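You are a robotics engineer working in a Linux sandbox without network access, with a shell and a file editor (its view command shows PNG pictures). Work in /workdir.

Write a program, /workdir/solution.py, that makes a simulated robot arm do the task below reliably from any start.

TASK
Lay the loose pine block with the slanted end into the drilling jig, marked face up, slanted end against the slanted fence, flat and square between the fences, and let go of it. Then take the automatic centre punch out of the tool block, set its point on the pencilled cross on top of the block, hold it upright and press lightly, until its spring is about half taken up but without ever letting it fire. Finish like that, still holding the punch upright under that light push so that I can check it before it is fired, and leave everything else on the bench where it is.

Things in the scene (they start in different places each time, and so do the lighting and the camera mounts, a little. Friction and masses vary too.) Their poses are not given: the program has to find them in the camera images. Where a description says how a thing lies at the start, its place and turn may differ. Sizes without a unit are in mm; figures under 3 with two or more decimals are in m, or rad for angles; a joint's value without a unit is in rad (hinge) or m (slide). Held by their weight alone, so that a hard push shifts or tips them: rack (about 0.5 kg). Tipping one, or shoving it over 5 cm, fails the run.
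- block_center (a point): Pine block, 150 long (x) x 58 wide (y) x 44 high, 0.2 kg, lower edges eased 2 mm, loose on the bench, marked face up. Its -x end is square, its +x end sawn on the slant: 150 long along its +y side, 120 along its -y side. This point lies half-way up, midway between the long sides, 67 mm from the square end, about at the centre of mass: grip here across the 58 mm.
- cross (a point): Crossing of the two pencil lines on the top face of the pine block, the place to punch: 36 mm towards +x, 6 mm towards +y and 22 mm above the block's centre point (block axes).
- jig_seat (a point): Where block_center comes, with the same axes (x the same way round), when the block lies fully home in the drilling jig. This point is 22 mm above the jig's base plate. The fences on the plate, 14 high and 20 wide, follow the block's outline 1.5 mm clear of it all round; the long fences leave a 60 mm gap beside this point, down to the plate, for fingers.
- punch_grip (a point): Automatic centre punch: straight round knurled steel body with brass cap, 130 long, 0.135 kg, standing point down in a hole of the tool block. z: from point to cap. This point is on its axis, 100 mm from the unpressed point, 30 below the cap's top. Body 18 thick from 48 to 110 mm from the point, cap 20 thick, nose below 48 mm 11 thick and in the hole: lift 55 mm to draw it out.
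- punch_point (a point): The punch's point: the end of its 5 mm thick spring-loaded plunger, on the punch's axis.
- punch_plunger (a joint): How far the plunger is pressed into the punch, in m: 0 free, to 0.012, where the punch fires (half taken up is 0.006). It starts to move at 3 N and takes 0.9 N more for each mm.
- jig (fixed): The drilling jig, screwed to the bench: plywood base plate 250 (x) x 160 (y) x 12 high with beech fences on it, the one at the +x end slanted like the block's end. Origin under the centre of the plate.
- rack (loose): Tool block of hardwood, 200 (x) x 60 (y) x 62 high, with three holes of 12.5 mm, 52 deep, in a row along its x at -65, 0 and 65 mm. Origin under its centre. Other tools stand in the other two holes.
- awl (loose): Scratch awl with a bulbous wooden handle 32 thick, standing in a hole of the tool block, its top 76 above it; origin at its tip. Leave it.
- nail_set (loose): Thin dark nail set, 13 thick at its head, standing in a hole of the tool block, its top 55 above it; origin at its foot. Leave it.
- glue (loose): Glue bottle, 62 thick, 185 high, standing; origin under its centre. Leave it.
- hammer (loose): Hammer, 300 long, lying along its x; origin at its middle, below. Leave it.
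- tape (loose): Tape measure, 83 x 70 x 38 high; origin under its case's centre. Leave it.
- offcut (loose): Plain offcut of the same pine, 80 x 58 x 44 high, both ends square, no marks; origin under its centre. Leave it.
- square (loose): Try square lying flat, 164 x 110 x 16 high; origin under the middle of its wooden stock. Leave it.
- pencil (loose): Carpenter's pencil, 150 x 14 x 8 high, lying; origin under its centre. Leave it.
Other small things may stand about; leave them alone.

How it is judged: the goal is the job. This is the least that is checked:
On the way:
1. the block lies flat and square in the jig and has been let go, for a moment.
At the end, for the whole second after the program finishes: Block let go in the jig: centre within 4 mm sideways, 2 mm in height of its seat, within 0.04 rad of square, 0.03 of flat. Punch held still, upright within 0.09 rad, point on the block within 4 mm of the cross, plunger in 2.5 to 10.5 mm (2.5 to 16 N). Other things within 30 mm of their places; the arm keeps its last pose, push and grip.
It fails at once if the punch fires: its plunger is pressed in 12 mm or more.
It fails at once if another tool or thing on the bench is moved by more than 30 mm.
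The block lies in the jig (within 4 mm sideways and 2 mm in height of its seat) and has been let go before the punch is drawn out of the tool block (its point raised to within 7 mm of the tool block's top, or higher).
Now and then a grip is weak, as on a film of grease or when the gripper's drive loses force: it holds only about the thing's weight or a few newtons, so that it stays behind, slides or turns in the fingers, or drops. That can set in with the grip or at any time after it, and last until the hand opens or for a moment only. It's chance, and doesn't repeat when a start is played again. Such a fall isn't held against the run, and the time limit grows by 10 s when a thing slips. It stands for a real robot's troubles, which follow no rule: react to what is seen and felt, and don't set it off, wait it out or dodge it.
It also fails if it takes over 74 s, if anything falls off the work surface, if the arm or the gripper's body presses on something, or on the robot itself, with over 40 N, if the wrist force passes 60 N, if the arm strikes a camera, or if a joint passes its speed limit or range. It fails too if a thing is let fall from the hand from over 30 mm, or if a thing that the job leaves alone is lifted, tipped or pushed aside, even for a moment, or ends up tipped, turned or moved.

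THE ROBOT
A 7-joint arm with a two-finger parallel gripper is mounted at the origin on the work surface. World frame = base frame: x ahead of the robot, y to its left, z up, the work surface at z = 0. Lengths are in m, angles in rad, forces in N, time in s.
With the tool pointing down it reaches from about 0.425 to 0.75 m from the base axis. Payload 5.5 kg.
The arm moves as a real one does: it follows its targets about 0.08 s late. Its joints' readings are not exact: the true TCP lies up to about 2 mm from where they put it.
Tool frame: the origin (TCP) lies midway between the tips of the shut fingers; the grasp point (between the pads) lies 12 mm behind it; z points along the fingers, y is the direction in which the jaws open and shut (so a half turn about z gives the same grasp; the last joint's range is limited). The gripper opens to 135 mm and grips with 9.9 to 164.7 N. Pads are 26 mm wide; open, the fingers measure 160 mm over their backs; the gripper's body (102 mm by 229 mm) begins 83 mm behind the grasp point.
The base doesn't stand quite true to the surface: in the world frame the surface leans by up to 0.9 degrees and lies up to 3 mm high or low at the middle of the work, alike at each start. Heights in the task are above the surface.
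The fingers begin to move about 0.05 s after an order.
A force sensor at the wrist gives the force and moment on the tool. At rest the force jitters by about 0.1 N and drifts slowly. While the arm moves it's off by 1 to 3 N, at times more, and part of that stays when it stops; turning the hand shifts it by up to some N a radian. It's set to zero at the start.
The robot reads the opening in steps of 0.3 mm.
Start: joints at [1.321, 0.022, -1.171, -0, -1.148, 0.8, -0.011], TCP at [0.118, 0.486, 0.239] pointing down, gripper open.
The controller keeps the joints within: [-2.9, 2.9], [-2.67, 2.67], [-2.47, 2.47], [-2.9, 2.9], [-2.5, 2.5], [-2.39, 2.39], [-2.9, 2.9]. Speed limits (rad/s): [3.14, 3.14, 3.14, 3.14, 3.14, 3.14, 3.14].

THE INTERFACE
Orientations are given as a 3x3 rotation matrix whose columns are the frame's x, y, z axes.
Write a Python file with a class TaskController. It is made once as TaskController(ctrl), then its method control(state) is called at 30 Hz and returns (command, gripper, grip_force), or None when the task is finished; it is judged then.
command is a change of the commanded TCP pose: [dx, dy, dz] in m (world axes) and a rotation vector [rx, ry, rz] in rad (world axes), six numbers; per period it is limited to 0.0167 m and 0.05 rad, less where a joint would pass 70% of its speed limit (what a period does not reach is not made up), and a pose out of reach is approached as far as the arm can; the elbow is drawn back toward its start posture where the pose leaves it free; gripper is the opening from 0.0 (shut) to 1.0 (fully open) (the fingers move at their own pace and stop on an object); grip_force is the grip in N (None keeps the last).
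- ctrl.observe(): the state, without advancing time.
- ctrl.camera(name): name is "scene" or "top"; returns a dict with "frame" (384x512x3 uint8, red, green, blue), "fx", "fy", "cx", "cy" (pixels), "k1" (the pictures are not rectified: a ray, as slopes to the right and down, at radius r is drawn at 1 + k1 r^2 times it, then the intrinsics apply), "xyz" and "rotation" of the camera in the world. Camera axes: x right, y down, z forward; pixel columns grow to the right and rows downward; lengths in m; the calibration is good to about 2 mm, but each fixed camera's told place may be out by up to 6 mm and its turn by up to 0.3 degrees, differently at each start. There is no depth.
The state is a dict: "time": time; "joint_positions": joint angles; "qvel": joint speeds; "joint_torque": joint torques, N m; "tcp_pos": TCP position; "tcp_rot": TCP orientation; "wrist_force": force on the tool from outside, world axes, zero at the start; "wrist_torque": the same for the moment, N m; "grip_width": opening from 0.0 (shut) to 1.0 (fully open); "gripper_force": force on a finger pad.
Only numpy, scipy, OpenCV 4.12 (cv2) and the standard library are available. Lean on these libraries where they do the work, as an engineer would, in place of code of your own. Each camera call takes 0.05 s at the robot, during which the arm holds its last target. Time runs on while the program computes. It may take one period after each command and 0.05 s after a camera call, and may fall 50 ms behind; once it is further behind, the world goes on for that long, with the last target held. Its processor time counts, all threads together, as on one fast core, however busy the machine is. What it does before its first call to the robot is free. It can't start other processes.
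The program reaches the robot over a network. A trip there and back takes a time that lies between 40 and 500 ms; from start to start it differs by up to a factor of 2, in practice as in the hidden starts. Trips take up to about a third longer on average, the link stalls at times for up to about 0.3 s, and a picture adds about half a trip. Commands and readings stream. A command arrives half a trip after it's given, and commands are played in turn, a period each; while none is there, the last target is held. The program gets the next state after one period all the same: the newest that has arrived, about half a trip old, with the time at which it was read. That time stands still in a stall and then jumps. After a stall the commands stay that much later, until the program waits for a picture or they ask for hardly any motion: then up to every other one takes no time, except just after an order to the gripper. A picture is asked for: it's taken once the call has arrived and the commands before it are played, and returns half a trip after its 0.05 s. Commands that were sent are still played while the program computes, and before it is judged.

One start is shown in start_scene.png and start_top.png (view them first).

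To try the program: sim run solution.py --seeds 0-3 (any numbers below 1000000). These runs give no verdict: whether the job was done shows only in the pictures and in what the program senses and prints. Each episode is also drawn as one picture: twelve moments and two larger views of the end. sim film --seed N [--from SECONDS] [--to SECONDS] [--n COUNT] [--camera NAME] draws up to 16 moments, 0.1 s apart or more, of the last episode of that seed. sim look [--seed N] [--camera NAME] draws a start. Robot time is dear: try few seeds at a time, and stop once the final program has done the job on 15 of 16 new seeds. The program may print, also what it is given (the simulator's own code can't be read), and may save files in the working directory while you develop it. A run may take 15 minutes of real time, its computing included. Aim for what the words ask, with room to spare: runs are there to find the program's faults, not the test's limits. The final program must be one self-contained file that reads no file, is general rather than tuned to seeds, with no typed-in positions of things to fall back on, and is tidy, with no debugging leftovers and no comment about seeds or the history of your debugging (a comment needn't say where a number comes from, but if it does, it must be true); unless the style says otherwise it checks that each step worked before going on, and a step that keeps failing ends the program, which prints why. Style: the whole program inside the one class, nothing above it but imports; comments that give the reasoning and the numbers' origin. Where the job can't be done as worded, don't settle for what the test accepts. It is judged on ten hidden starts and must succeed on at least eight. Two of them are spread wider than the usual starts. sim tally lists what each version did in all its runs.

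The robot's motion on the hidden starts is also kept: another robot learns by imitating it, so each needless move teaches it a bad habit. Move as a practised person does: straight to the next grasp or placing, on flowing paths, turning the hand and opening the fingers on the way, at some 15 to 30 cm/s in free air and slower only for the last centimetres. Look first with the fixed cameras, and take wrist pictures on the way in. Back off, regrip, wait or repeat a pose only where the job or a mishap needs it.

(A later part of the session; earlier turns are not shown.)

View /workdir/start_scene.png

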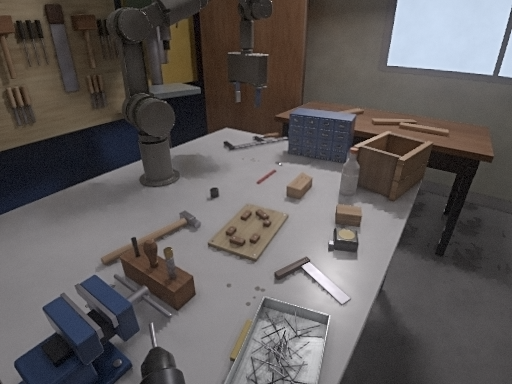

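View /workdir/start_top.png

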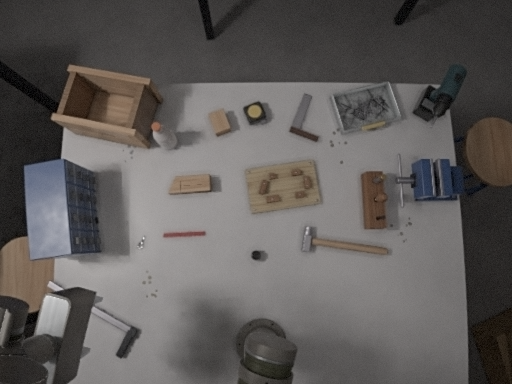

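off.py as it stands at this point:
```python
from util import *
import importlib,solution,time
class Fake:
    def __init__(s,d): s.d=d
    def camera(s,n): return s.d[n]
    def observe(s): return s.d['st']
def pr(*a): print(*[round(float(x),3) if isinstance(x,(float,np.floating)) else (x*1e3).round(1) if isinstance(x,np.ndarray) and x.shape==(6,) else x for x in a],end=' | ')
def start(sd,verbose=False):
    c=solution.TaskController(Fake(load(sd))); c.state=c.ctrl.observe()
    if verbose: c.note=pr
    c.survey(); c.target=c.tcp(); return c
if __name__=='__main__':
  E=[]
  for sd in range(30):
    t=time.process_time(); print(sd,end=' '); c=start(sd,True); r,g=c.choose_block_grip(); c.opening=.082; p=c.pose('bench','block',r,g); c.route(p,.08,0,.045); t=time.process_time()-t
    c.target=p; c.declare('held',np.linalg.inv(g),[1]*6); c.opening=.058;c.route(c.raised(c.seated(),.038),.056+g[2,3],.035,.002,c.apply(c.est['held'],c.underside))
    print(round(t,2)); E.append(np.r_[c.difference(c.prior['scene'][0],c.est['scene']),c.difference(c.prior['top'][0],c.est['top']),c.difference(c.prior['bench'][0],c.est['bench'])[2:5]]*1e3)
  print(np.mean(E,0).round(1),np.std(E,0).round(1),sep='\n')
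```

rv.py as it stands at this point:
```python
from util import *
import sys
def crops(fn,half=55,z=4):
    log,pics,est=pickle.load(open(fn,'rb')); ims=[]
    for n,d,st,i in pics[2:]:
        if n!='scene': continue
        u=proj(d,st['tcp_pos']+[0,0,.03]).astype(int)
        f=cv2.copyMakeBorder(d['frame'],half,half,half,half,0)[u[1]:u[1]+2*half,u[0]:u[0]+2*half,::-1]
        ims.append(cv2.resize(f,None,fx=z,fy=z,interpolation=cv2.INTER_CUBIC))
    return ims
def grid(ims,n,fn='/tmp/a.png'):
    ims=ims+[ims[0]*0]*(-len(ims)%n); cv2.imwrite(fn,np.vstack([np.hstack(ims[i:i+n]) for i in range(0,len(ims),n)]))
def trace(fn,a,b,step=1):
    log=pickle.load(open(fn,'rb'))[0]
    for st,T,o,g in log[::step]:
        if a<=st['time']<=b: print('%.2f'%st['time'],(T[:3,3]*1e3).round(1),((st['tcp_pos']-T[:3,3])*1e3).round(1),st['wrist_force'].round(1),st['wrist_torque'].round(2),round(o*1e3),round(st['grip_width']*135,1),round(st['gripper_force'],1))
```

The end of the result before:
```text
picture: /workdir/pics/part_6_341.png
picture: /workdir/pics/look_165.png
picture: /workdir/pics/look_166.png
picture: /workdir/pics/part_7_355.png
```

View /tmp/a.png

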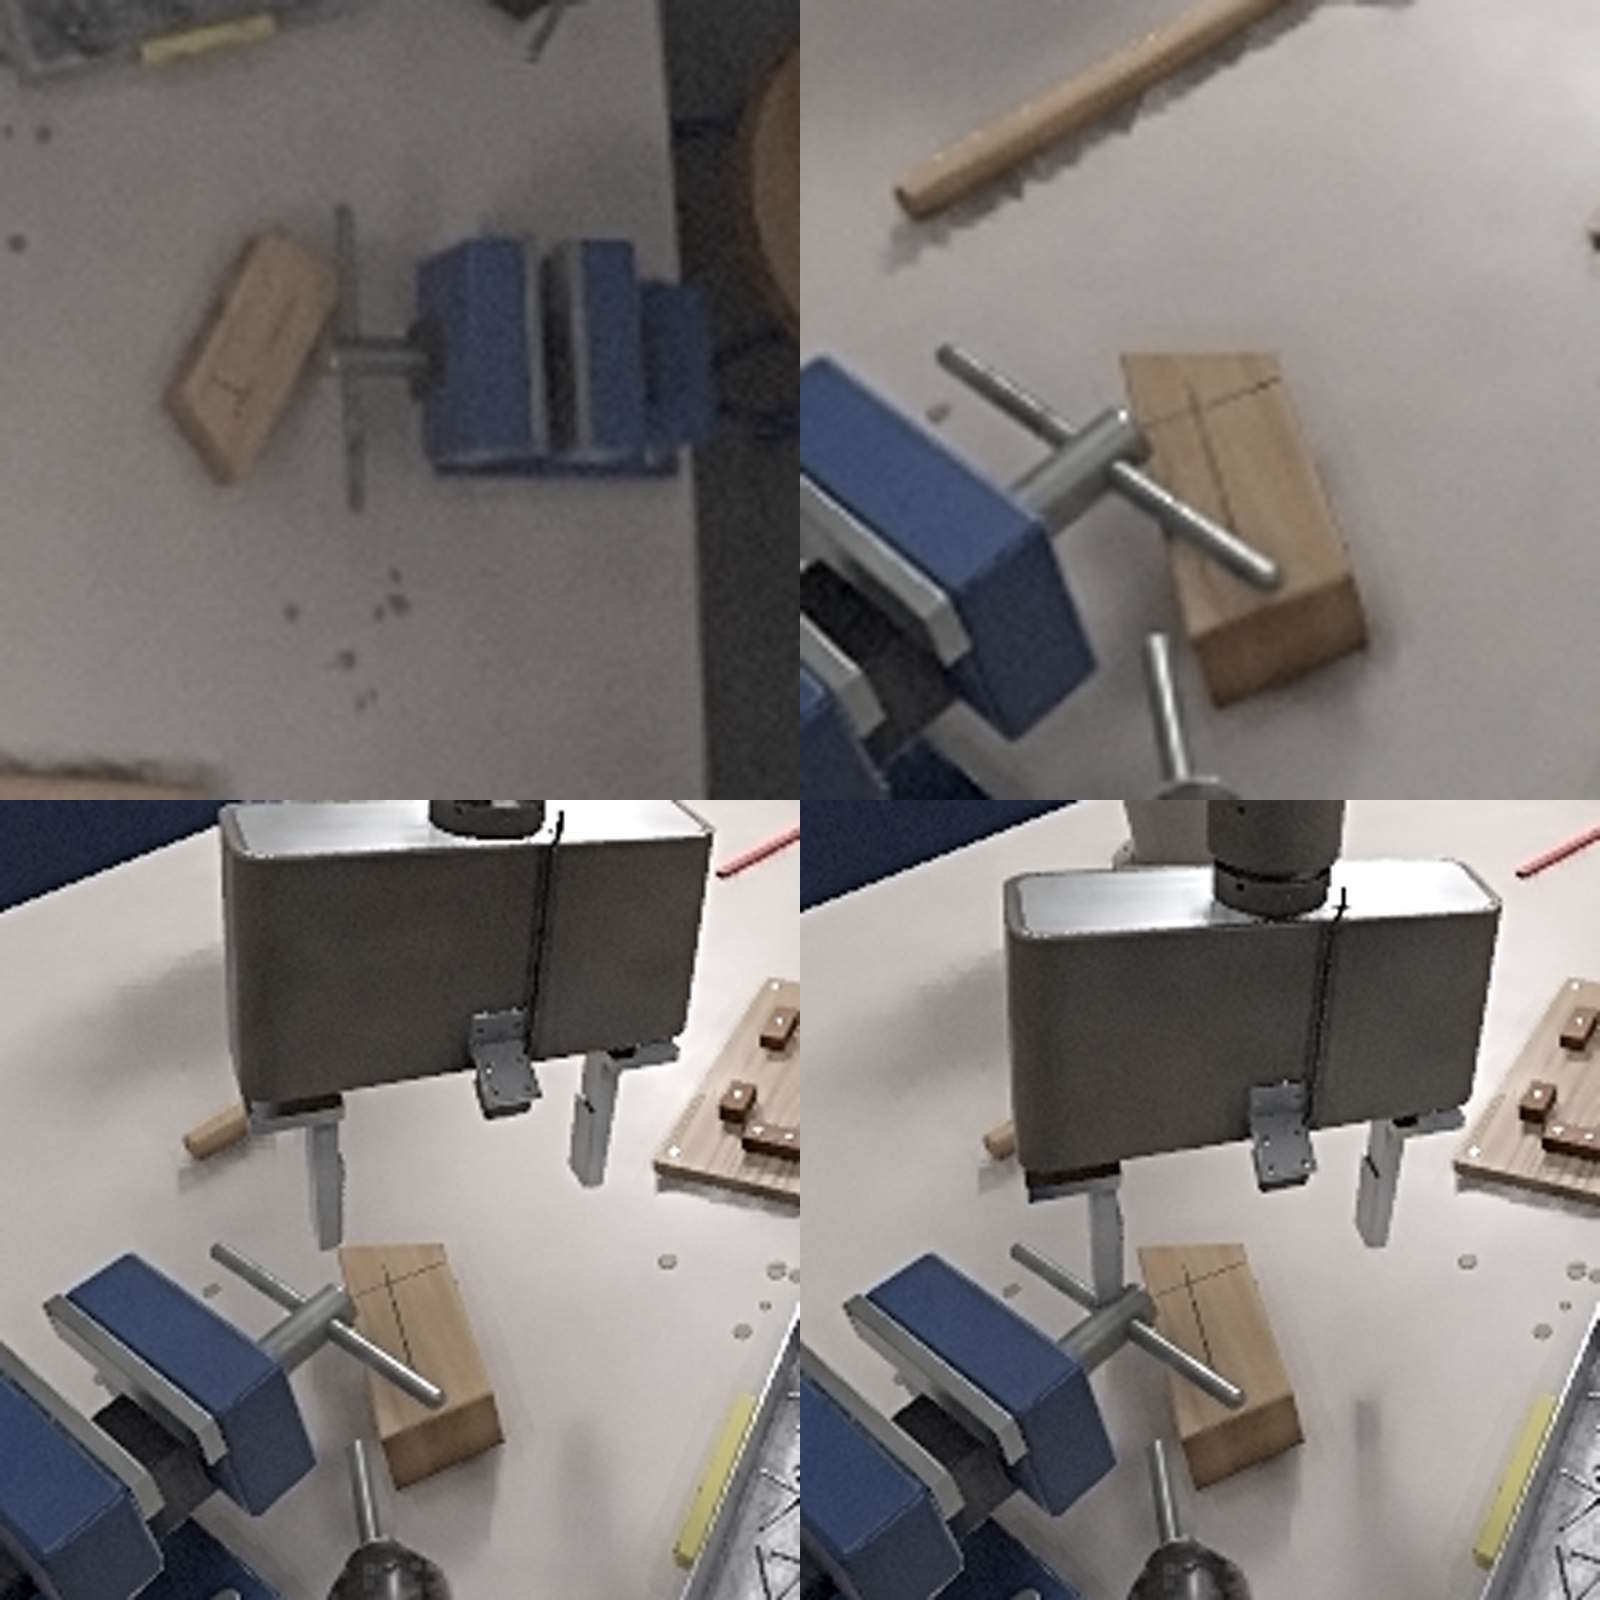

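```bash
cd /workdir && cat cap.py; python3 - <<'E'
import cv2,numpy as np
im=cv2.imread('pics/part_7_355.png'); ims=[cv2.resize(im[225*(k//4):,300*(k%4):][60:115,140:195],None,fx=8,fy=8,interpolation=cv2.INTER_CUBIC) for k in range(16)]
cv2.imwrite('/tmp/b.png',np.vstack([np.hstack(ims[i:i+4]) for i in range(0,16,4)]))
E
cat > t20.py <<'E'
from off import *
from rv import grid
ims=[]
for sd in range(12):
    c=start(sd); v=c.picture('top'); X,Y=np.meshgrid(np.arange(.72,.40,-.001),np.arange(-.38,-.70,-.001),indexing='ij')
    P=c.apply(c.est['bench'],np.dstack([X,Y,X*0+.089])); im=np.clip(c.sample(v['rgb'],c.project('top',P),cv2.INTER_CUBIC)[...,::-1]*190/v['white'],0,255).astype(np.uint8).copy()
    R=c.relief_at(c.relief,np.dstack([X,Y]))
    for h,col in((.11,(0,0,255)),(.14,(0,255,0))): cv2.drawContours(im,cv2.findContours(np.uint8(R>h),cv2.RETR_LIST,cv2.CHAIN_APPROX_NONE)[0],-1,col,1)
    ims.append(cv2.resize(im,None,fx=1.4,fy=1.4))
grid(ims,4)
E
python3 t20.py
```

View /tmp/a.png

View /tmp/b.png

```text
import numpy as np, pickle, time, os
class TaskController:
    def __init__(s, ctrl):
        s.c=ctrl
    def control(s, st):
        d={'st':st}
        for n in ['top','scene']:
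            d[n]=s.c.camera(n); d[n+'2']=s.c.camera(n)
            print(s.c.observe()['time'])
        fn='data/cap_%d.pkl'%time.time_ns()
        pickle.dump(d,open(fn,'wb')); print(fn)
        np.set_printoptions(precision=4,suppress=True)
        print(st)
        for n in ['top','scene']: print({k:v for k,v in d[n].items() if k!='frame'})
        return None
```

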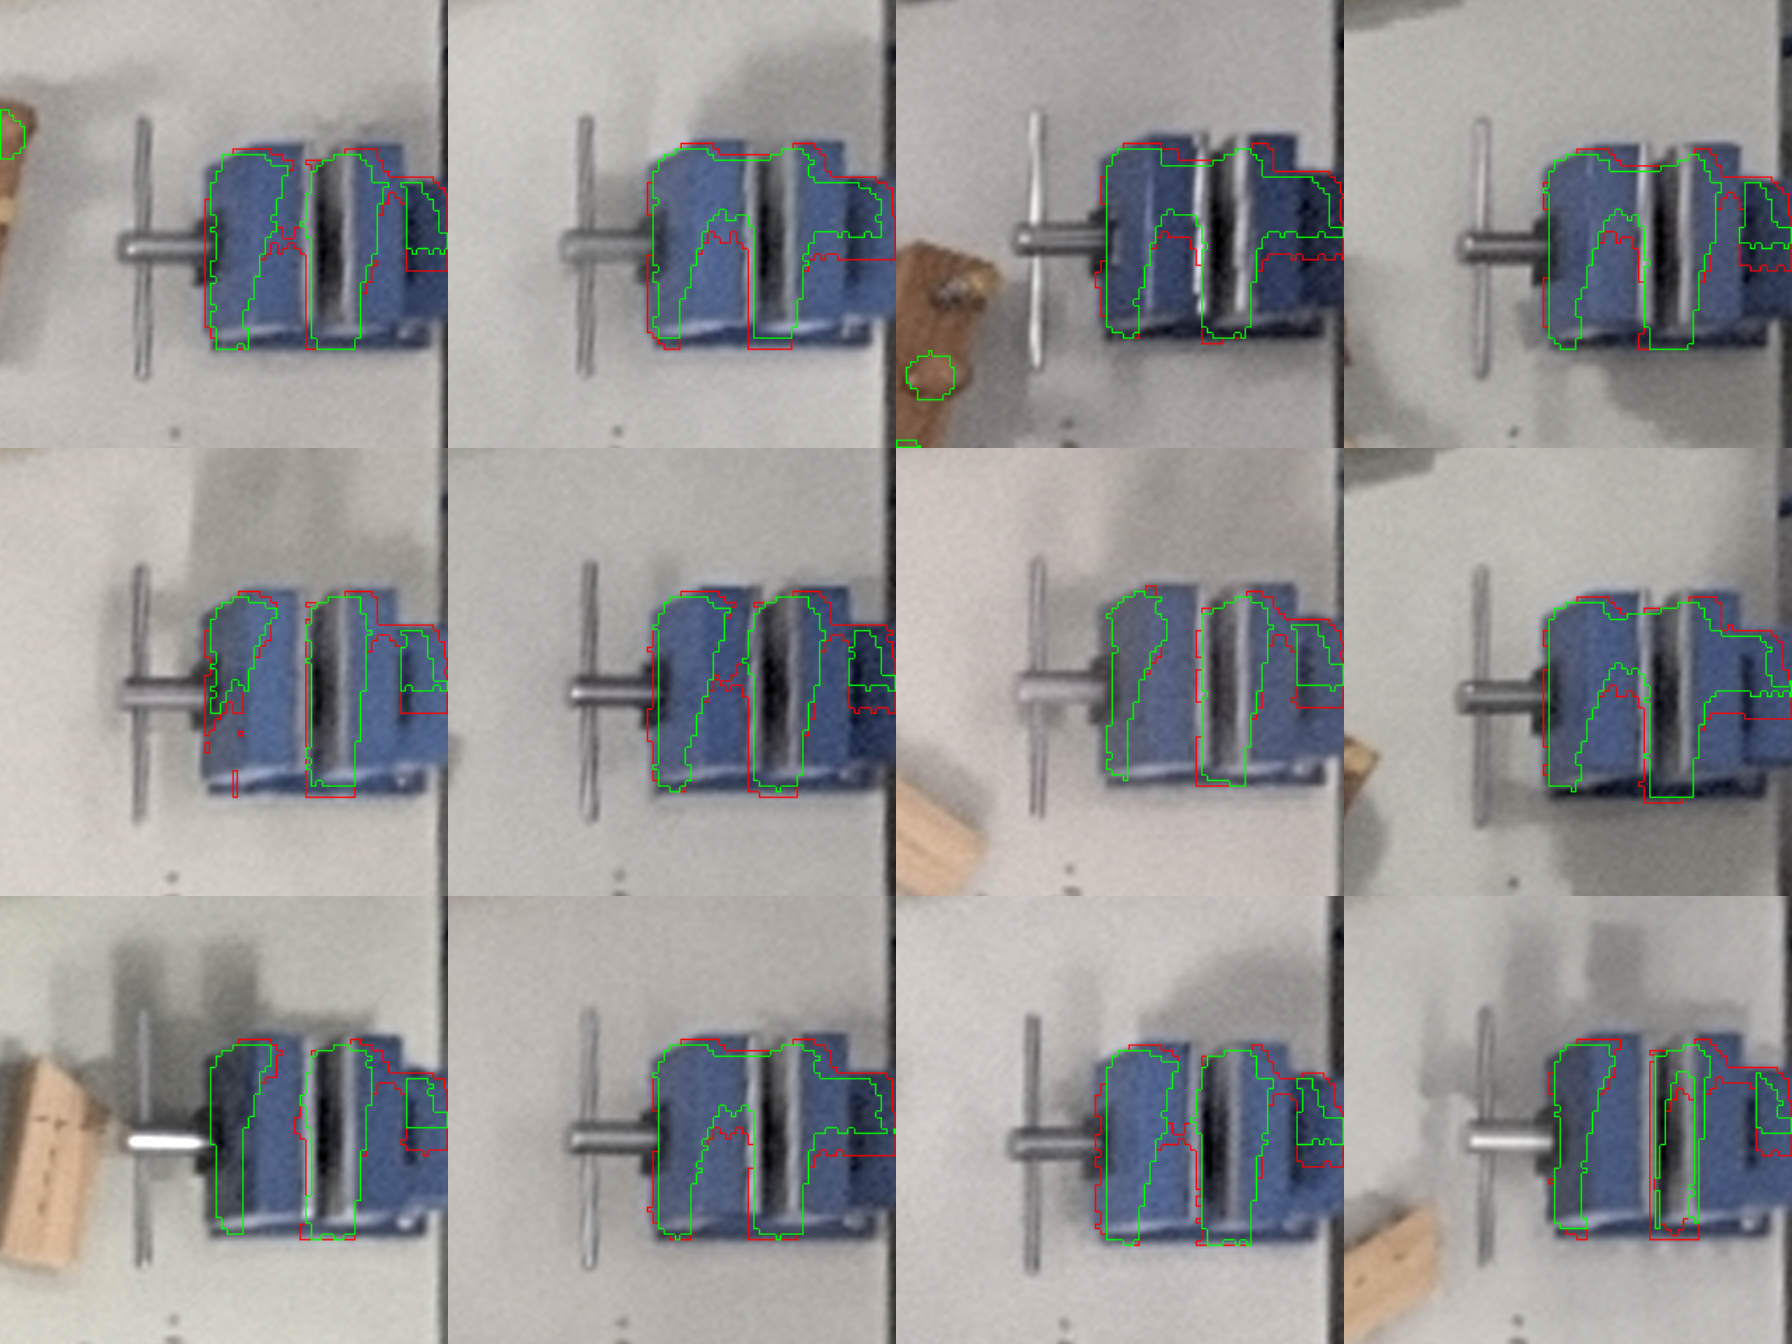

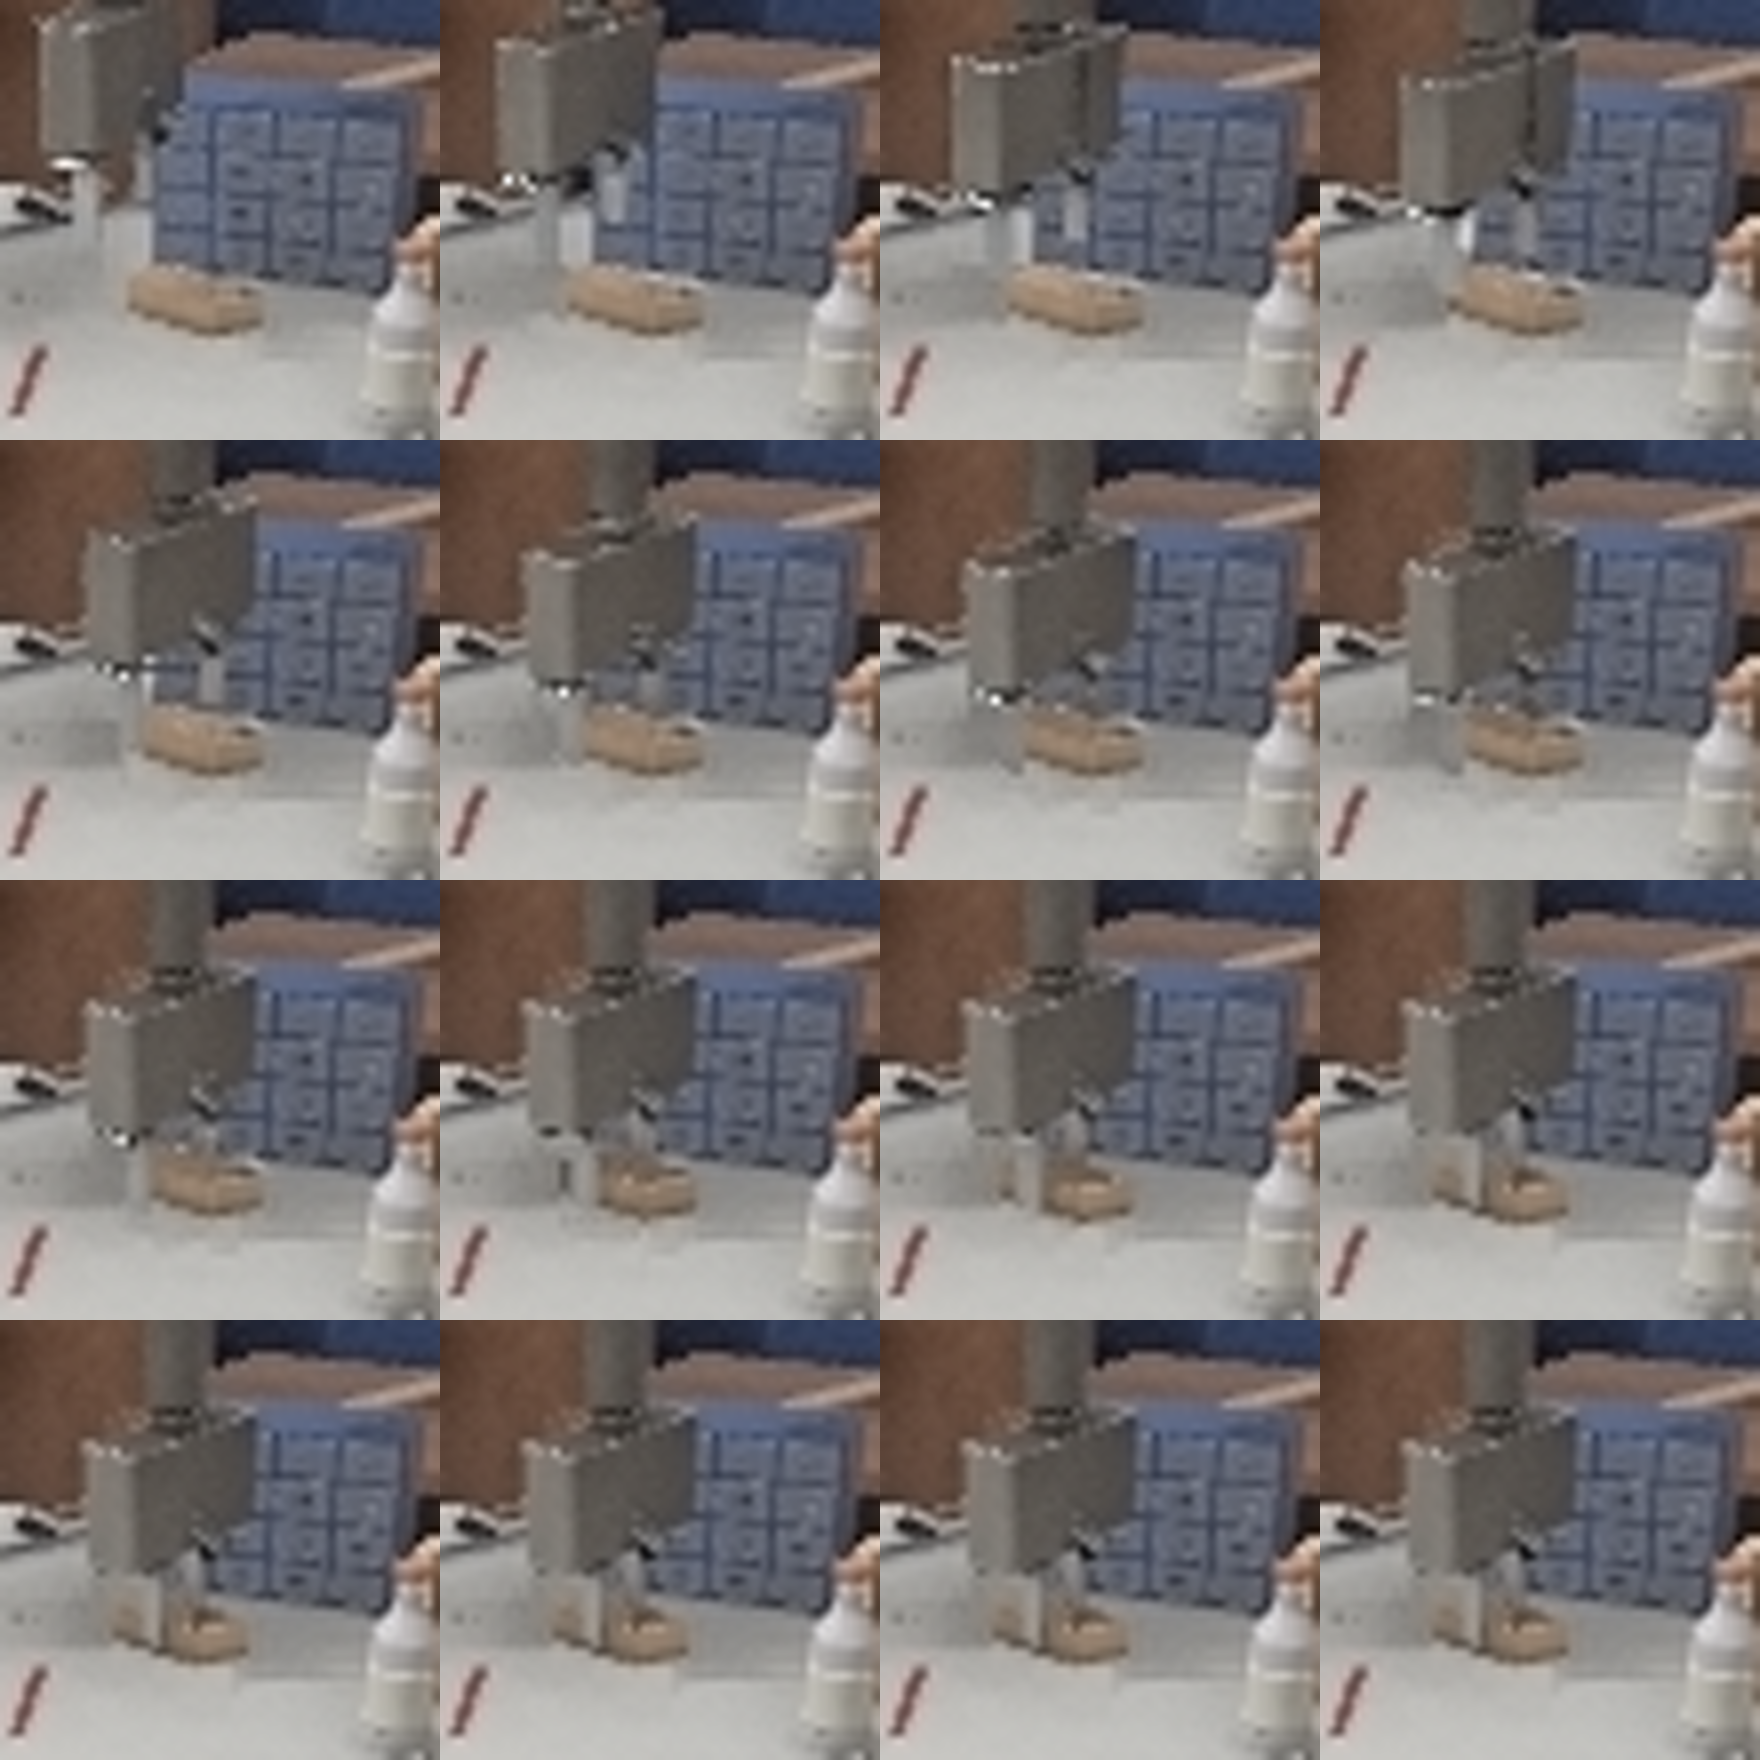

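```bash
cd /workdir && for t in "5.0 5.15" "5.3 5.45" "5.6 6.0"; do set -- $t; sim film --seed 8 --from $1 --to $2 --n 2; done; python3 - <<'E'
import cv2,numpy as np,glob,os
P=sorted(glob.glob('pics/part_*_8.png'),key=os.path.getmtime)[-3:]
r=lambda im:cv2.resize(im,(640,640),interpolation=cv2.INTER_CUBIC)
ims=[r(cv2.imread(p)[220:380,100+o:260+o]) for p in P for o in (0,600)]
cv2.imwrite('/tmp/a.png',np.vstack([np.hstack(ims[:3]),np.hstack(ims[3:])]))
from rv import *
trace('data/j8.pkl',4.6,6.2,3)
E
```

View /tmp/a.png

```text
picture: /workdir/pics/part_8_8.png
picture: /workdir/pics/part_9_8.png
picture: /workdir/pics/part_10_8.png
4.64 [ 535.8 -374.1  125.3] [ -9.  105.7  77.7] [0.2 1.7 0.4] [0.37 0.03 0.04] 134 134.1 0.0
4.75 [ 536.  -396.   107.7] [ -6.2 101.   76.2] [ 0.7  2.7 -1.7] [0.36 0.01 0.02] 134 134.1 0.0
4.85 [ 536.  -408.6   90. ] [-5.3 89.5 74.5] [1.2 2.8 2.9] [ 0.36 -0.    0.03] 134 134.1 0.0
4.94 [ 536.1 -411.9   72.2] [-5.8 70.9 73.8] [-1.8  4.9  0.4] [0.42 0.03 0.03] 134 134.1 0.0
5.04 [ 536.2 -412.2   54.5] [-5.1 46.7 73.8] [-0.6  1.8  0.5] [ 0.37 -0.02  0.02] 134 134.1 0.0
5.15 [ 536.4 -412.4   40. ] [-4.9 22.7 69.4] [ 0.2 -1.1 -0.4] [ 0.24 -0.06  0.04] 134 134.1 0.0
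5.25 [ 536.4 -412.5   34.1] [-3.5  8.3 59.3] [-0.8  2.4 -2.2] [0.32 0.06 0.01] 134 134.1 0.0
5.35 [ 536.4 -412.4   33.5] [ 0.7  1.5 44.7] [-1.   1.5 -0. ] [ 0.3  -0.09  0.04] 134 134.1 0.0
5.44 [ 537.  -409.7   32.7] [ 0.4 -1.7 28. ] [ 0.2  1.7 -1.1] [ 0.43 -0.04  0.03] 134 134.1 0.0
5.55 [ 538.1 -404.3   31. ] [-1.2 -6.9 11.7] [-0.9  1.9 -2. ] [ 0.46 -0.03  0.03] 134 134.1 0.0
5.63 [ 539.2 -398.9   29.3] [ -2.6 -12.5   6.5] [-0.6  2.  -0.7] [ 0.46 -0.02  0.03] 134 134.1 0.0
5.74 [ 540.3 -393.4   27.6] [ -4.6 -19.3   6.4] [0.  3.4 0.8] [ 0.5  -0.16  0.06] 134 134.1 0.0
5.84 [ 541.4 -388.5   26.1] [ -6.2 -25.    4.9] [-0.3  1.8 -0.4] [ 0.26 -0.04  0.06] 134 134.1 0.0
5.93 [ 541.6 -387.1   25.6] [ -5.3 -20.4   2.9] [0.1 2.2 0.3] [ 0.35 -0.03  0.03] 134 134.1 0.0
6.04 [ 541.6 -387.1   25.6] [ -4.2 -14.3   0.8] [-1.4  1.5 -0.6] [0.22 0.01 0.02] 0 134.1 0.0
6.15 [ 541.6 -387.1   25.6] [-3.1 -8.9 -1.1] [0.  1.  0.3] [-0.08  0.06  0.01] 0 134.1 0.3
```

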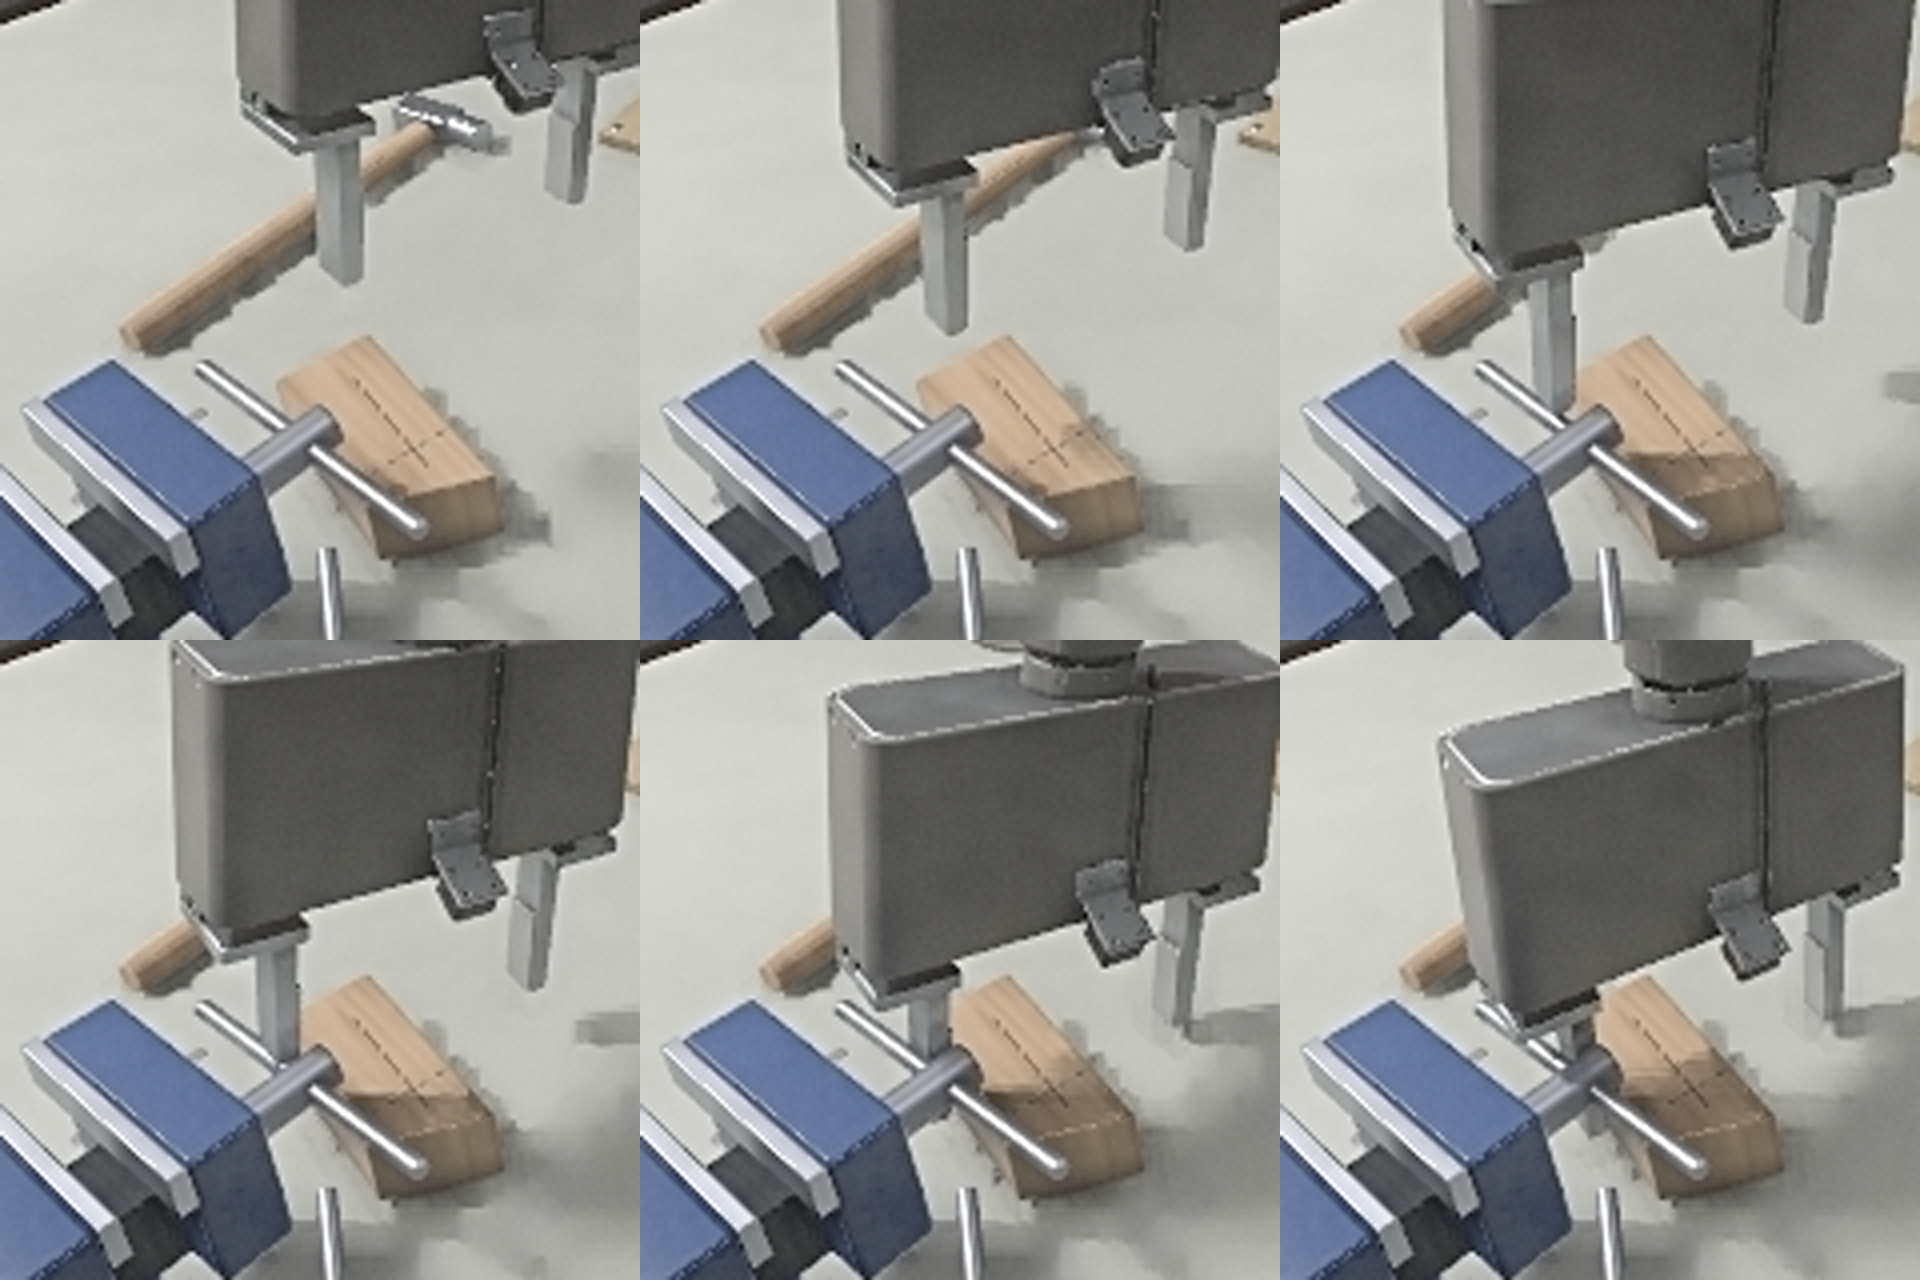

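```bash
cd /workdir && wc solution.py && sed -n 1,420p solution.py
```

```bash
cd /workdir && sed -n 420,760p solution.py
```

```bash
cd /workdir && sed -n '760,$p' solution.py; sim tally | tail -30
```

```text
 1177  8218 67053 solution.py
from itertools import product

import cv2
import numpy as np
from scipy.ndimage import gaussian_filter1d
from scipy.optimize import differential_evolution
from scipy.spatial.transform import Rotation


class TaskController:
    """Lays the block in the jig, then holds the centre punch half pressed on the cross.

    The job is one generator that yields a command per period. All it knows of the scene is a set
    of named 4x4 frames (self.est); a thing's pose is a chain of them, such as bench * jig. The fences
    leave 1.5 mm, but the cameras are placed only to 6 mm, so the edges of the things and of the hand
    itself are measured in every picture, and all frames, the cameras' included, are fitted to them
    together. That puts the things into the frame in which the arm reads its own position. The last
    millimetres of height are felt with the wrist sensor.

    Lengths are in m, except for the outlines and heights that solids are built from, which are in mm.
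    """

    class Mishap(Exception):
        """A step went wrong in a way that another try can mend."""

    class GiveUp(Exception):
        """The job cannot go on."""

    # From the task's description. The block's frame lies under its centre point, on its underside.
    RATE, OPENING = 30, 0.135
    BLOCK_OUTLINE = [(-67, -29), (53, -29), (83, 29), (-67, 29)]
    BLOCK_WIDTH, PUNCH_WIDTH = 0.058, 0.018
    CROSS = (0.036, 0.006, 0.044)
    HOLES = (-0.065, 0.0, 0.065)

    # In pictures of the jig the block's 150 mm are centred on the plate: its centre point is 75 - 67 mm to -x.
    SEAT = (-0.008, 0.0, 0.012)
    # The base stands alike at each start, so the surface's lean and its height at the base axis were
    # worked out once, from touching it with the fingertips.
    BENCH_HEIGHT, BENCH_LEAN = -0.0001, (-0.0136, -0.0084, 0.0)
    # The punch rests on its shoulder, 48 mm from the point, on the 62 mm tool block. With the TCP 84 mm
    # from the point the pads end just under the thicker cap, which catches on them if the grip weakens.
    POINT_HEIGHT, PUNCH_HOLD = 0.014, 0.084
    # The block weighs 2 N and may give a little in the fingers as the fences guide it; the punch must
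    # not creep under a push of 8.4 N (3 N + 6 mm * 0.9 N/mm).
    BLOCK_GRIP, PUNCH_GRIP = 30.0, 60.0
    # Openings: 12 mm to spare on each side of the block and of the punch's body.
    BLOCK_GAP, PUNCH_GAP = 0.082, 0.042
    # Speeds in free air: across, up or down, and turning (90 % of the limit of 0.05 rad a period).
    SPEED, CLIMB, TURN = 0.27, 0.18, 1.35
    # Cell size of the maps of the bench; about a pixel of the top camera.
    CELL = 0.004

    def __init__(self, ctrl):
        self.ctrl = ctrl
        cv2.setNumThreads(1)
        self.est, self.prior, self.sightings, self.ties = {}, {}, {}, []
        self.lens, self.background, self.looks = {}, {}, 0
        self.opening, self.grip = self.OPENING, self.BLOCK_GRIP
        self.down = self.frame(turn=(np.pi, 0, 0))
        self.grid = np.mgrid[0:1:self.CELL, -0.8:0.8:self.CELL].transpose(1, 2, 0)

        # Each thing is a list of convex solids. The fences' lengths were read from pictures of the jig.
        self.plate = [self.prism(self.box(250, 160), 0, 12)]
        slanted = self.box(20, 52) @ self.frame(turn=(0, 0, -np.arctan2(30, 58)))[:2, :2].T + (70, -4)
        self.fences = [self.prism(outline, 12, 26) for outline in (
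            self.box(32, 20, -54, 40.5), self.box(32, 20, -54, -40.5), self.box(45, 20, 44.5, 40.5),
            self.box(22, 20, 33, -40.5), self.box(20, 48, -86.5), slanted)]
        self.block = [self.prism(self.BLOCK_OUTLINE, 0, 44)]
        self.rack = [self.prism(self.box(200, 60), 0, 62)]
        # Room for any tool in each hole: as thick as the awl and as tall as the punch.
        self.tools = [self.prism(self.disc(32, 1e3 * x), 62, 144) for x in self.HOLES]
        # Plunger, nose and body, without the tapers between them and the end that is pressed in.
        self.punch = [self.prism(self.disc(5), 7, 22), self.prism(self.disc(11), 28, 48),
                      self.prism(self.disc(18), 48, 110)]
        # Points that cover the block's underside, 3 mm in from its outline.
        self.underside = np.array([(-0.064 + a * (0.129 + 0.52 * y), y, 0)
                                   for a in np.linspace(0, 1, 9) for y in np.linspace(-0.026, 0.026, 5)])
        self.script = self.job()

    def control(self, state):
        self.state = state
        try:
            return next(self.script), self.opening / self.OPENING, self.grip
        except StopIteration:
            return None
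        except self.GiveUp as why:
            print("Stopped:", why)
            return None

    def job(self):
        self.survey()
        yield from self.lay_block()
        yield from self.set_punch()

    # ---------------------------------------------------------------------------------------- the block

    def lay_block(self):
        for _ in range(5):
            try:
                yield from self.pick_block()
                yield from self.seat_block()
                return
            except self.Mishap as what:
                print("Block:", what)
                if (yield from self.find_block_again()):
                    return
        raise self.GiveUp("the block did not get into the jig in five tries")

    def seat(self):
        return self.pose("bench", "jig", self.frame(self.SEAT))

    def seating(self, *hand_error):
        """The TCP pose at which the block, as it lies in the fingers, is in its seat."""
        return self.seat() @ np.linalg.inv(self.pose(*hand_error, "held", "slip"))

    def block_grip(self, shift, height, flip):
        """The opening, the pose to come down to, the pose to close at, and the TCP pose on the block.

        With a `shift` the hand closes that far to one side, to keep its wide body off something tall, and
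        the jaws draw the block over. Opening them wider gives up to 26 mm. For more, the hand comes down
        leaning away (its body's edge gains 118 mm a radian, its lower finger stays 6 mm above the bench)
        and straightens before it closes, since a leaning grip would cock the block.
        """
        lying, turned = self.pose("bench", "block"), self.frame(turn=(0, 0, flip)) @ self.down
        aside = np.clip(shift, -0.026, 0.026)
        lean = (shift - aside) / 0.118
        first = lying @ self.frame((0, aside, max(height, 0.006 + 0.08 * abs(lean))), (-lean, 0, 0)) @ turned
        grip = self.frame((0, 0, height)) @ turned
        return self.BLOCK_GAP + 2 * abs(aside), first, lying @ self.frame((0, shift, 0)) @ grip, grip

    def plan_block_grip(self):
        """Chooses the arguments of block_grip.

        The lowest grip is best: it puts the pads above the centre of mass with 28 mm of wood to slide
        on. Of the two half turns, the one with less turning on the way there and to the jig is taken.
        """
        def cost(option):
            shift, height, _ = option
            opening, _, pick, grip = self.block_grip(*option)
            return (self.effort(self.target, pick, opening) + self.effort(pick, self.seat() @ grip, self.BLOCK_GAP)
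                    + 100 * (height - 0.016) + 40 * abs(shift))

        on_bench = self.level(self.pose("bench", "block")) < 0.002
        shifts = np.arange(-4, 5) * 0.013 if on_bench else [0]
        return min(product(shifts, (0.016, 0.022, 0.028), (0, np.pi)), key=cost)

    def pick_block(self):
        """Grips the block and carries it to just above the jig."""
        shift, height, flip = self.plan_block_grip()
        self.opening, first, pick, grip = self.block_grip(shift, height, flip)
        yield from self.follow(self.route(first, cruise=0.08, arrive=0.045))
        if not np.allclose(first, pick):
            yield from self.glide(pick, 0.06)
        for _ in range(3):
            # "held" is the block in the fingers as gripped, "slip" what it moves there afterwards.
            # The jaws centre it and square it; along them and in pitch it may lie as it likes.
            self.declare("held", np.linalg.inv(grip), [0.01, 0.0002, 0.005, 0.003, 0.02, 0.003])
            self.declare("slip", np.eye(4), [0] * 6)
            yield from self.close_on(self.BLOCK_WIDTH)
            self.see_block_gripped(shift)
            # The underside travels 56 mm up, over the 44 mm offcut and all lower things, and stops
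            # 24 mm above the fences, which leaves room for a block that has slipped.
            route = self.route(self.raised(self.seating(), 0.038), cruise=0.056 + height, leave=0.035,
                               arrive=0.002, load=self.apply(self.est["held"], self.underside))
            if (yield from self.follow(route, self.BLOCK_WIDTH)):
                return
            print("Block: the grip is weak; setting it down to grip again")
            yield from self.lower(pick, ((0, 0.012), (0.012, 0.028)), 0, 8, self.BLOCK_WIDTH)
            yield from self.let_go(self.BLOCK_GAP)
            yield from self.glide(pick, 0.08)
        raise self.Mishap("the grip stays weak")

    def seat_block(self):
        """Corrects the aim by a picture, lowers the block between the fences and lets go."""
        yield from self.settle()
        self.check_held(self.BLOCK_WIDTH)
        error = self.see_block_carried()
        self.tare()
        goal = self.seating(error)
        pace = (0.002, 0.006, 0.018, 0.032), (0.006, 0.014, 0.014, 0.09)
        for _ in range(4):
            touched, resisted = yield from self.lower(goal, pace, 0.006, 8, self.BLOCK_WIDTH, give=True)
            height = self.level(self.tcp()) - self.level(goal)
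            if not (touched and 0.009 < height < 0.018):
                break
            print("Block: it has landed on a fence (14 mm high); shifting it")
            goal = self.frame(self.away_from_fence()) @ self.raised(self.tcp(), -height)
            yield from self.glide(self.raised(goal, height + 0.006), 0.03)
        self.check_held(self.BLOCK_WIDTH)
        last = self.pose(self.tcp(), error, "held", "slip")
        yield from self.let_go(self.BLOCK_GAP)
        # It is home if it stopped at the plate's height and did not slide in the fingers on the way.
        if not (touched and abs(height) < 0.004 and resisted < 0.005):
            raise self.Mishap("it did not come down cleanly on the plate")
        self.block_is_home(last)

    def away_from_fence(self):
        """A step away from the side or end on which the block bears, as told by the wrist moment.

        The step is 2.5 mm: well within the 3.5 mm that clearance and eased edges forgive each way.
        The sensor lies 0.25 m behind the TCP, by the ratio of moment to force in sideways contacts.
        """
        block, load = self.pose(self.tcp(), "held", "slip"), self.load()
        sensor = self.apply(self.tcp(), (0, 0, -0.25))
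        moment = (load[3:] - np.cross(block[:3, 3] - sensor, load[:3])) @ block[:3, :3]
        contact = np.array([-moment[1], moment[0]]) / (load[:3] @ block[:3, 2])
        return block[:3, :2] @ (-0.0025 * np.sign(contact) * (abs(contact) > (0.035, 0.012)))

    def block_is_home(self, last):
        """Notes where the seated block lies, from where it was last held, for aiming the punch.

        Across the jig it lies where the jaws left it. Lengthwise, part of a measured offset is only error
        in where they held it. Its height is left loose: otherwise the scene camera, which cannot tell
        higher from further away, would overrule the hand on how far away it is.
        """
        shift = self.difference(self.seat(), last)[:2].clip(-0.004, 0.004) * (0.6, 1)
        print("Block: in the jig")
        self.declare("block", self.pose("jig", self.frame(self.SEAT), self.frame((*shift, 0))),
                     [0.0012, 0.0005, 0.002, 0, 0, 0.005])

    def find_block_again(self):
        """Looks for the block around where it was last held. Returns whether it lies in its seat."""
        if abs(self.width() - 0.044) < 0.002 and self.state["gripper_force"] > 3:
            raise self.GiveUp("the fingers have closed on 44 mm: the block has fallen on its side")
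        last = self.pose(self.firm_pose, "held", "slip")
        yield from self.let_go(self.BLOCK_GAP)
        views = [self.picture("scene")]
        found, score = self.find_resting(last, views)
        # One camera will do for a block that shows well and lies flat; a block in plain view scores
        # about 0.55. Otherwise the arm has to get out from under the top camera.
        if score < 0.45 or self.level(found) > 0.002 and not self.in_seat(found):
            yield from self.step_aside(last)
            views = [self.picture("top"), self.picture("scene")]
            found, score = self.find_resting(last, views)
            if score < 0.3:
                raise self.GiveUp("the block is lost from view or has fallen on its side")
        if self.in_seat(found):
            self.block_is_home(last)
            return True
        self.declare("block", np.linalg.inv(self.est["bench"]) @ found, [0.003, 0.003, 0.0005, 0.005, 0.005, 0.02])
        others = [([self.tcp()], sum(self.hand_shape(), [])), (["bench", "jig"], self.fences)] + self.standing("block")
        for view in views:
            self.sight(view, ["bench", "block"], self.block, others, 1.5, creases=True)
        self.solve(["block"])
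        return False

    def in_seat(self, T):
        off = self.difference(self.seat(), T)
        return np.hypot(*off[:2]) < 0.005 and off[2] < 0.002 and np.linalg.norm(off[3:]) < 0.06

    def step_aside(self, place):
        """Swings the arm 0.6 rad or more away from a place, drawn in and higher than the standing tools."""
        bearing = self.bearing(place)
        aside = bearing - np.copysign(max(0.6, abs(bearing) + 0.05), bearing)
        yaw = self.heading(self.target) + aside - self.bearing(self.target)
        goal = self.pose("bench", self.frame((0.46 * np.cos(aside), 0.46 * np.sin(aside), 0.17), (0, 0, yaw)))
        yield from self.follow(self.route(goal @ self.down, cruise=0.1, leave=0.05))
        yield from self.settle()

    # ---------------------------------------------------------------------------------------- the punch

    def set_punch(self):
        self.paint("block", self.block)
        at = self.pose("bench", "rack", self.frame((self.hole, 0, self.POINT_HEIGHT + self.PUNCH_HOLD)))
        # The punch is round, so any turn of the hand that clears the other tools will do.
        grasp = min((at @ self.frame(turn=(0, 0, yaw)) @ self.down for yaw in np.arange(0, 2 * np.pi, 0.1)),
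                    key=lambda T: self.effort(self.target, T, self.PUNCH_GAP))
        self.grip = self.PUNCH_GRIP
        for command in self.follow(self.route(grasp, cruise=0.08, leave=0.04, arrive=0.056)):
            # The fingers narrow on the way, once they are clear of the seated block's top, 56 mm up.
            if self.level(self.tcp()) > 0.062:
                self.opening = self.PUNCH_GAP
            yield command
        for _ in range(4):
            grasp = self.target
            try:
                yield from self.draw_punch()
                yield from self.press_punch()
                return
            except self.Mishap as what:
                print("Punch:", what)
                yield from self.restore_punch(grasp)
        raise self.GiveUp("the punch could not be held firmly in four tries")

    def cross(self):
        return self.pose("bench", "block", self.frame(self.CROSS))

    def upright(self, place, yaw, *hand_error):
        """The TCP pose at which the punch stands upright with its unpressed point at a place."""
        T = self.pose("bench", self.frame(turn=(0, 0, yaw)))
        T[:3, 3] = place[:3, 3]
        return T @ np.linalg.inv(self.pose(*hand_error, "punch"))

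    def punch_route(self, place, above, leave):
        """A route to above a place. The point travels 85 mm up, 23 mm over the tool block's top.

        The jaws centre the punch in one direction. The hand ends with the other one square to the scene
        camera's line of sight, where an offset or a lean shows in full.
        """
        ray = place[:3, 3] - self.est["scene"][:3, 3]
        self.yaw = min(np.arctan2(ray[1], ray[0]) + np.array([-0.5, 0.5]) * np.pi,
                       key=lambda yaw: self.effort(self.target, self.upright(place, yaw), self.PUNCH_WIDTH))
        return self.route(self.raised(self.upright(place, self.yaw), above), cruise=self.PUNCH_HOLD + 0.085,
                          leave=leave, arrive=0.002, load=[self.est["punch"][:3, 3]])

    def draw_punch(self):
        """Grips the punch and carries it to 18 mm above the cross."""
        self.declare("punch", self.frame((0, 0, self.PUNCH_HOLD)) @ self.down, [0.003, 0, 0, 0, 0.02, 0])
        yield from self.close_on(self.PUNCH_WIDTH)
        if not (yield from self.follow(self.punch_route(self.cross(), 0.018, leave=0.06), self.PUNCH_WIDTH)):
            raise self.Mishap("the grip is weak")

    def press_punch(self):
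        """Corrects the aim by a picture, takes up half the spring, and checks place, lean and push."""
        for attempt in range(3):
            if attempt:
                print("Punch: not well set on the cross; lifting it to aim again")
                yield from self.glide(self.raised(self.target, 0.024), 0.08)
            yield from self.settle()
            self.check_held(self.PUNCH_WIDTH)
            error = self.see_punch()
            self.tare()
            # At 12 mm/s the arm runs on for about 1.5 mm after the reading, so 7 N ends near 8.4 N.
            goal, pace = self.upright(self.cross(), self.yaw, error), ((0.003, 0.012), (0.012, 0.029))
            miss, lean = yield from self.push_down(goal, pace, 0.016, 7)
            if self.push() < 7.3:
                miss, lean = yield from self.push_down(self.target, ((0,), (0.005,)), 0.008, 7.9)
            if self.push() < 6.5 or self.state["gripper_force"] < 0.6 * self.grip:
                raise self.Mishap("the grip does not hold the push")
            # Tighter than the job's 4 mm and 0.09 rad, as the picture is good to a millimetre or so.
            if miss < 0.0025 and lean < 0.05 and self.push() < 11:
                print("Punch: held %.1f mm from the cross, leaning %.3f rad, at %.1f N (plunger in %.1f mm)"
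                      % (1e3 * miss, lean, self.push(), (self.push() - 3) / 0.9))
                return
        raise self.GiveUp("the punch stays %.1f mm from the cross, leaning %.3f rad, at %.1f N"
                          % (1e3 * miss, lean, self.push()))

    def push_down(self, goal, pace, beyond, limit):
        """Presses to a force, then measures the point's distance from the cross and the punch's lean."""
        touched, _ = yield from self.lower(goal, pace, beyond, limit, self.PUNCH_WIDTH)
        if not touched:
            raise self.Mishap("it slides in the fingers under the push")
        yield from self.hold(6)
        error = self.see_punch()
        point = np.linalg.inv(self.cross()) @ self.pose(self.tcp(), error, "punch")
        return np.hypot(*point[:2, 3]), np.hypot(*point[:2, 2])

    def restore_punch(self, grasp):
        """Stands the punch in its hole, the one place where the hand can open, and readies a fresh grip."""
        goal, drawn = grasp, np.linalg.norm(self.difference(grasp, self.firm_pose)[:2]) > 0.006
        if drawn and self.holding(self.PUNCH_WIDTH):
            # The hole is under the place where the pads met the punch, however it has turned between them.
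            between = self.apply(self.est["punch"], (0, 0, self.PUNCH_HOLD + 0.012))[0]
            hole = grasp @ self.frame((between, 0, self.PUNCH_HOLD))
            yield from self.follow(self.punch_route(hole, 0.062, leave=0.03))
            yield from self.settle()
            error = self.see_punch()
            self.tare()
            goal = self.upright(hole, self.yaw, error)
            grasp = self.pose("bench", self.frame(turn=(0, 0, self.yaw)), self.down)
            grasp[:3, 3] = self.raised(hole, self.PUNCH_HOLD)[:3, 3]
        if self.holding(self.PUNCH_WIDTH):
            # It may have slid some 20 mm up the fingers. 6 N is far from firing, should it miss the hole.
            yield from self.lower(goal, ((0.003, 0.012), (0.012, 0.028)), 0.022 if drawn else 0.004, 6, give=drawn)
            if self.level(self.tcp()) > self.level(goal) + 0.02:
                raise self.GiveUp("the punch will not go back into its hole for a fresh grip")
        elif drawn:
            raise self.GiveUp("the punch has fallen out of the hand")
        yield from self.let_go(self.PUNCH_GAP)
        yield from self.glide(grasp, 0.08)

    # ------------------------------------------------------------------------------------------ readings

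    def tcp(self):
        T = np.eye(4)
        T[:3, :3], T[:3, 3] = self.state["tcp_rot"], self.state["tcp_pos"]
        return T

    def width(self):
        return self.state["grip_width"] * self.OPENING

    def tare(self):
        self.rest = np.r_[self.state["wrist_force"], self.state["wrist_torque"]]

    def load(self):
        return np.r_[self.state["wrist_force"], self.state["wrist_torque"]] - self.rest

    def push(self):
        return self.load()[:3] @ self.est["bench"][:3, 2]

    def holding(self, thickness):
        """Whether the thing still keeps the fingers apart; remembers the last pose at which it did."""
        held = self.width() > thickness - 0.005
        if held:
            self.firm_pose = self.tcp()
        return held

    def check_held(self, thickness):
        if not self.holding(thickness):
            raise self.Mishap("it is not between the fingers")

    # ------------------------------------------------------------------------------------------ planning

    def raised(self, T, height):
        return self.frame(height * self.est["bench"][:3, 2]) @ T

    def level(self, T):
        return self.apply(np.linalg.inv(self.est["bench"]), T[:3, 3])[2]

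    @staticmethod
    def bearing(T):
        return np.arctan2(T[1, 3], T[0, 3])

    @staticmethod
    def heading(T):
        return np.arctan2(T[1, 1], T[0, 1]) + np.pi / 2

    def wrist(self, T):
        """The last joint's angle for a hand that points down."""
```

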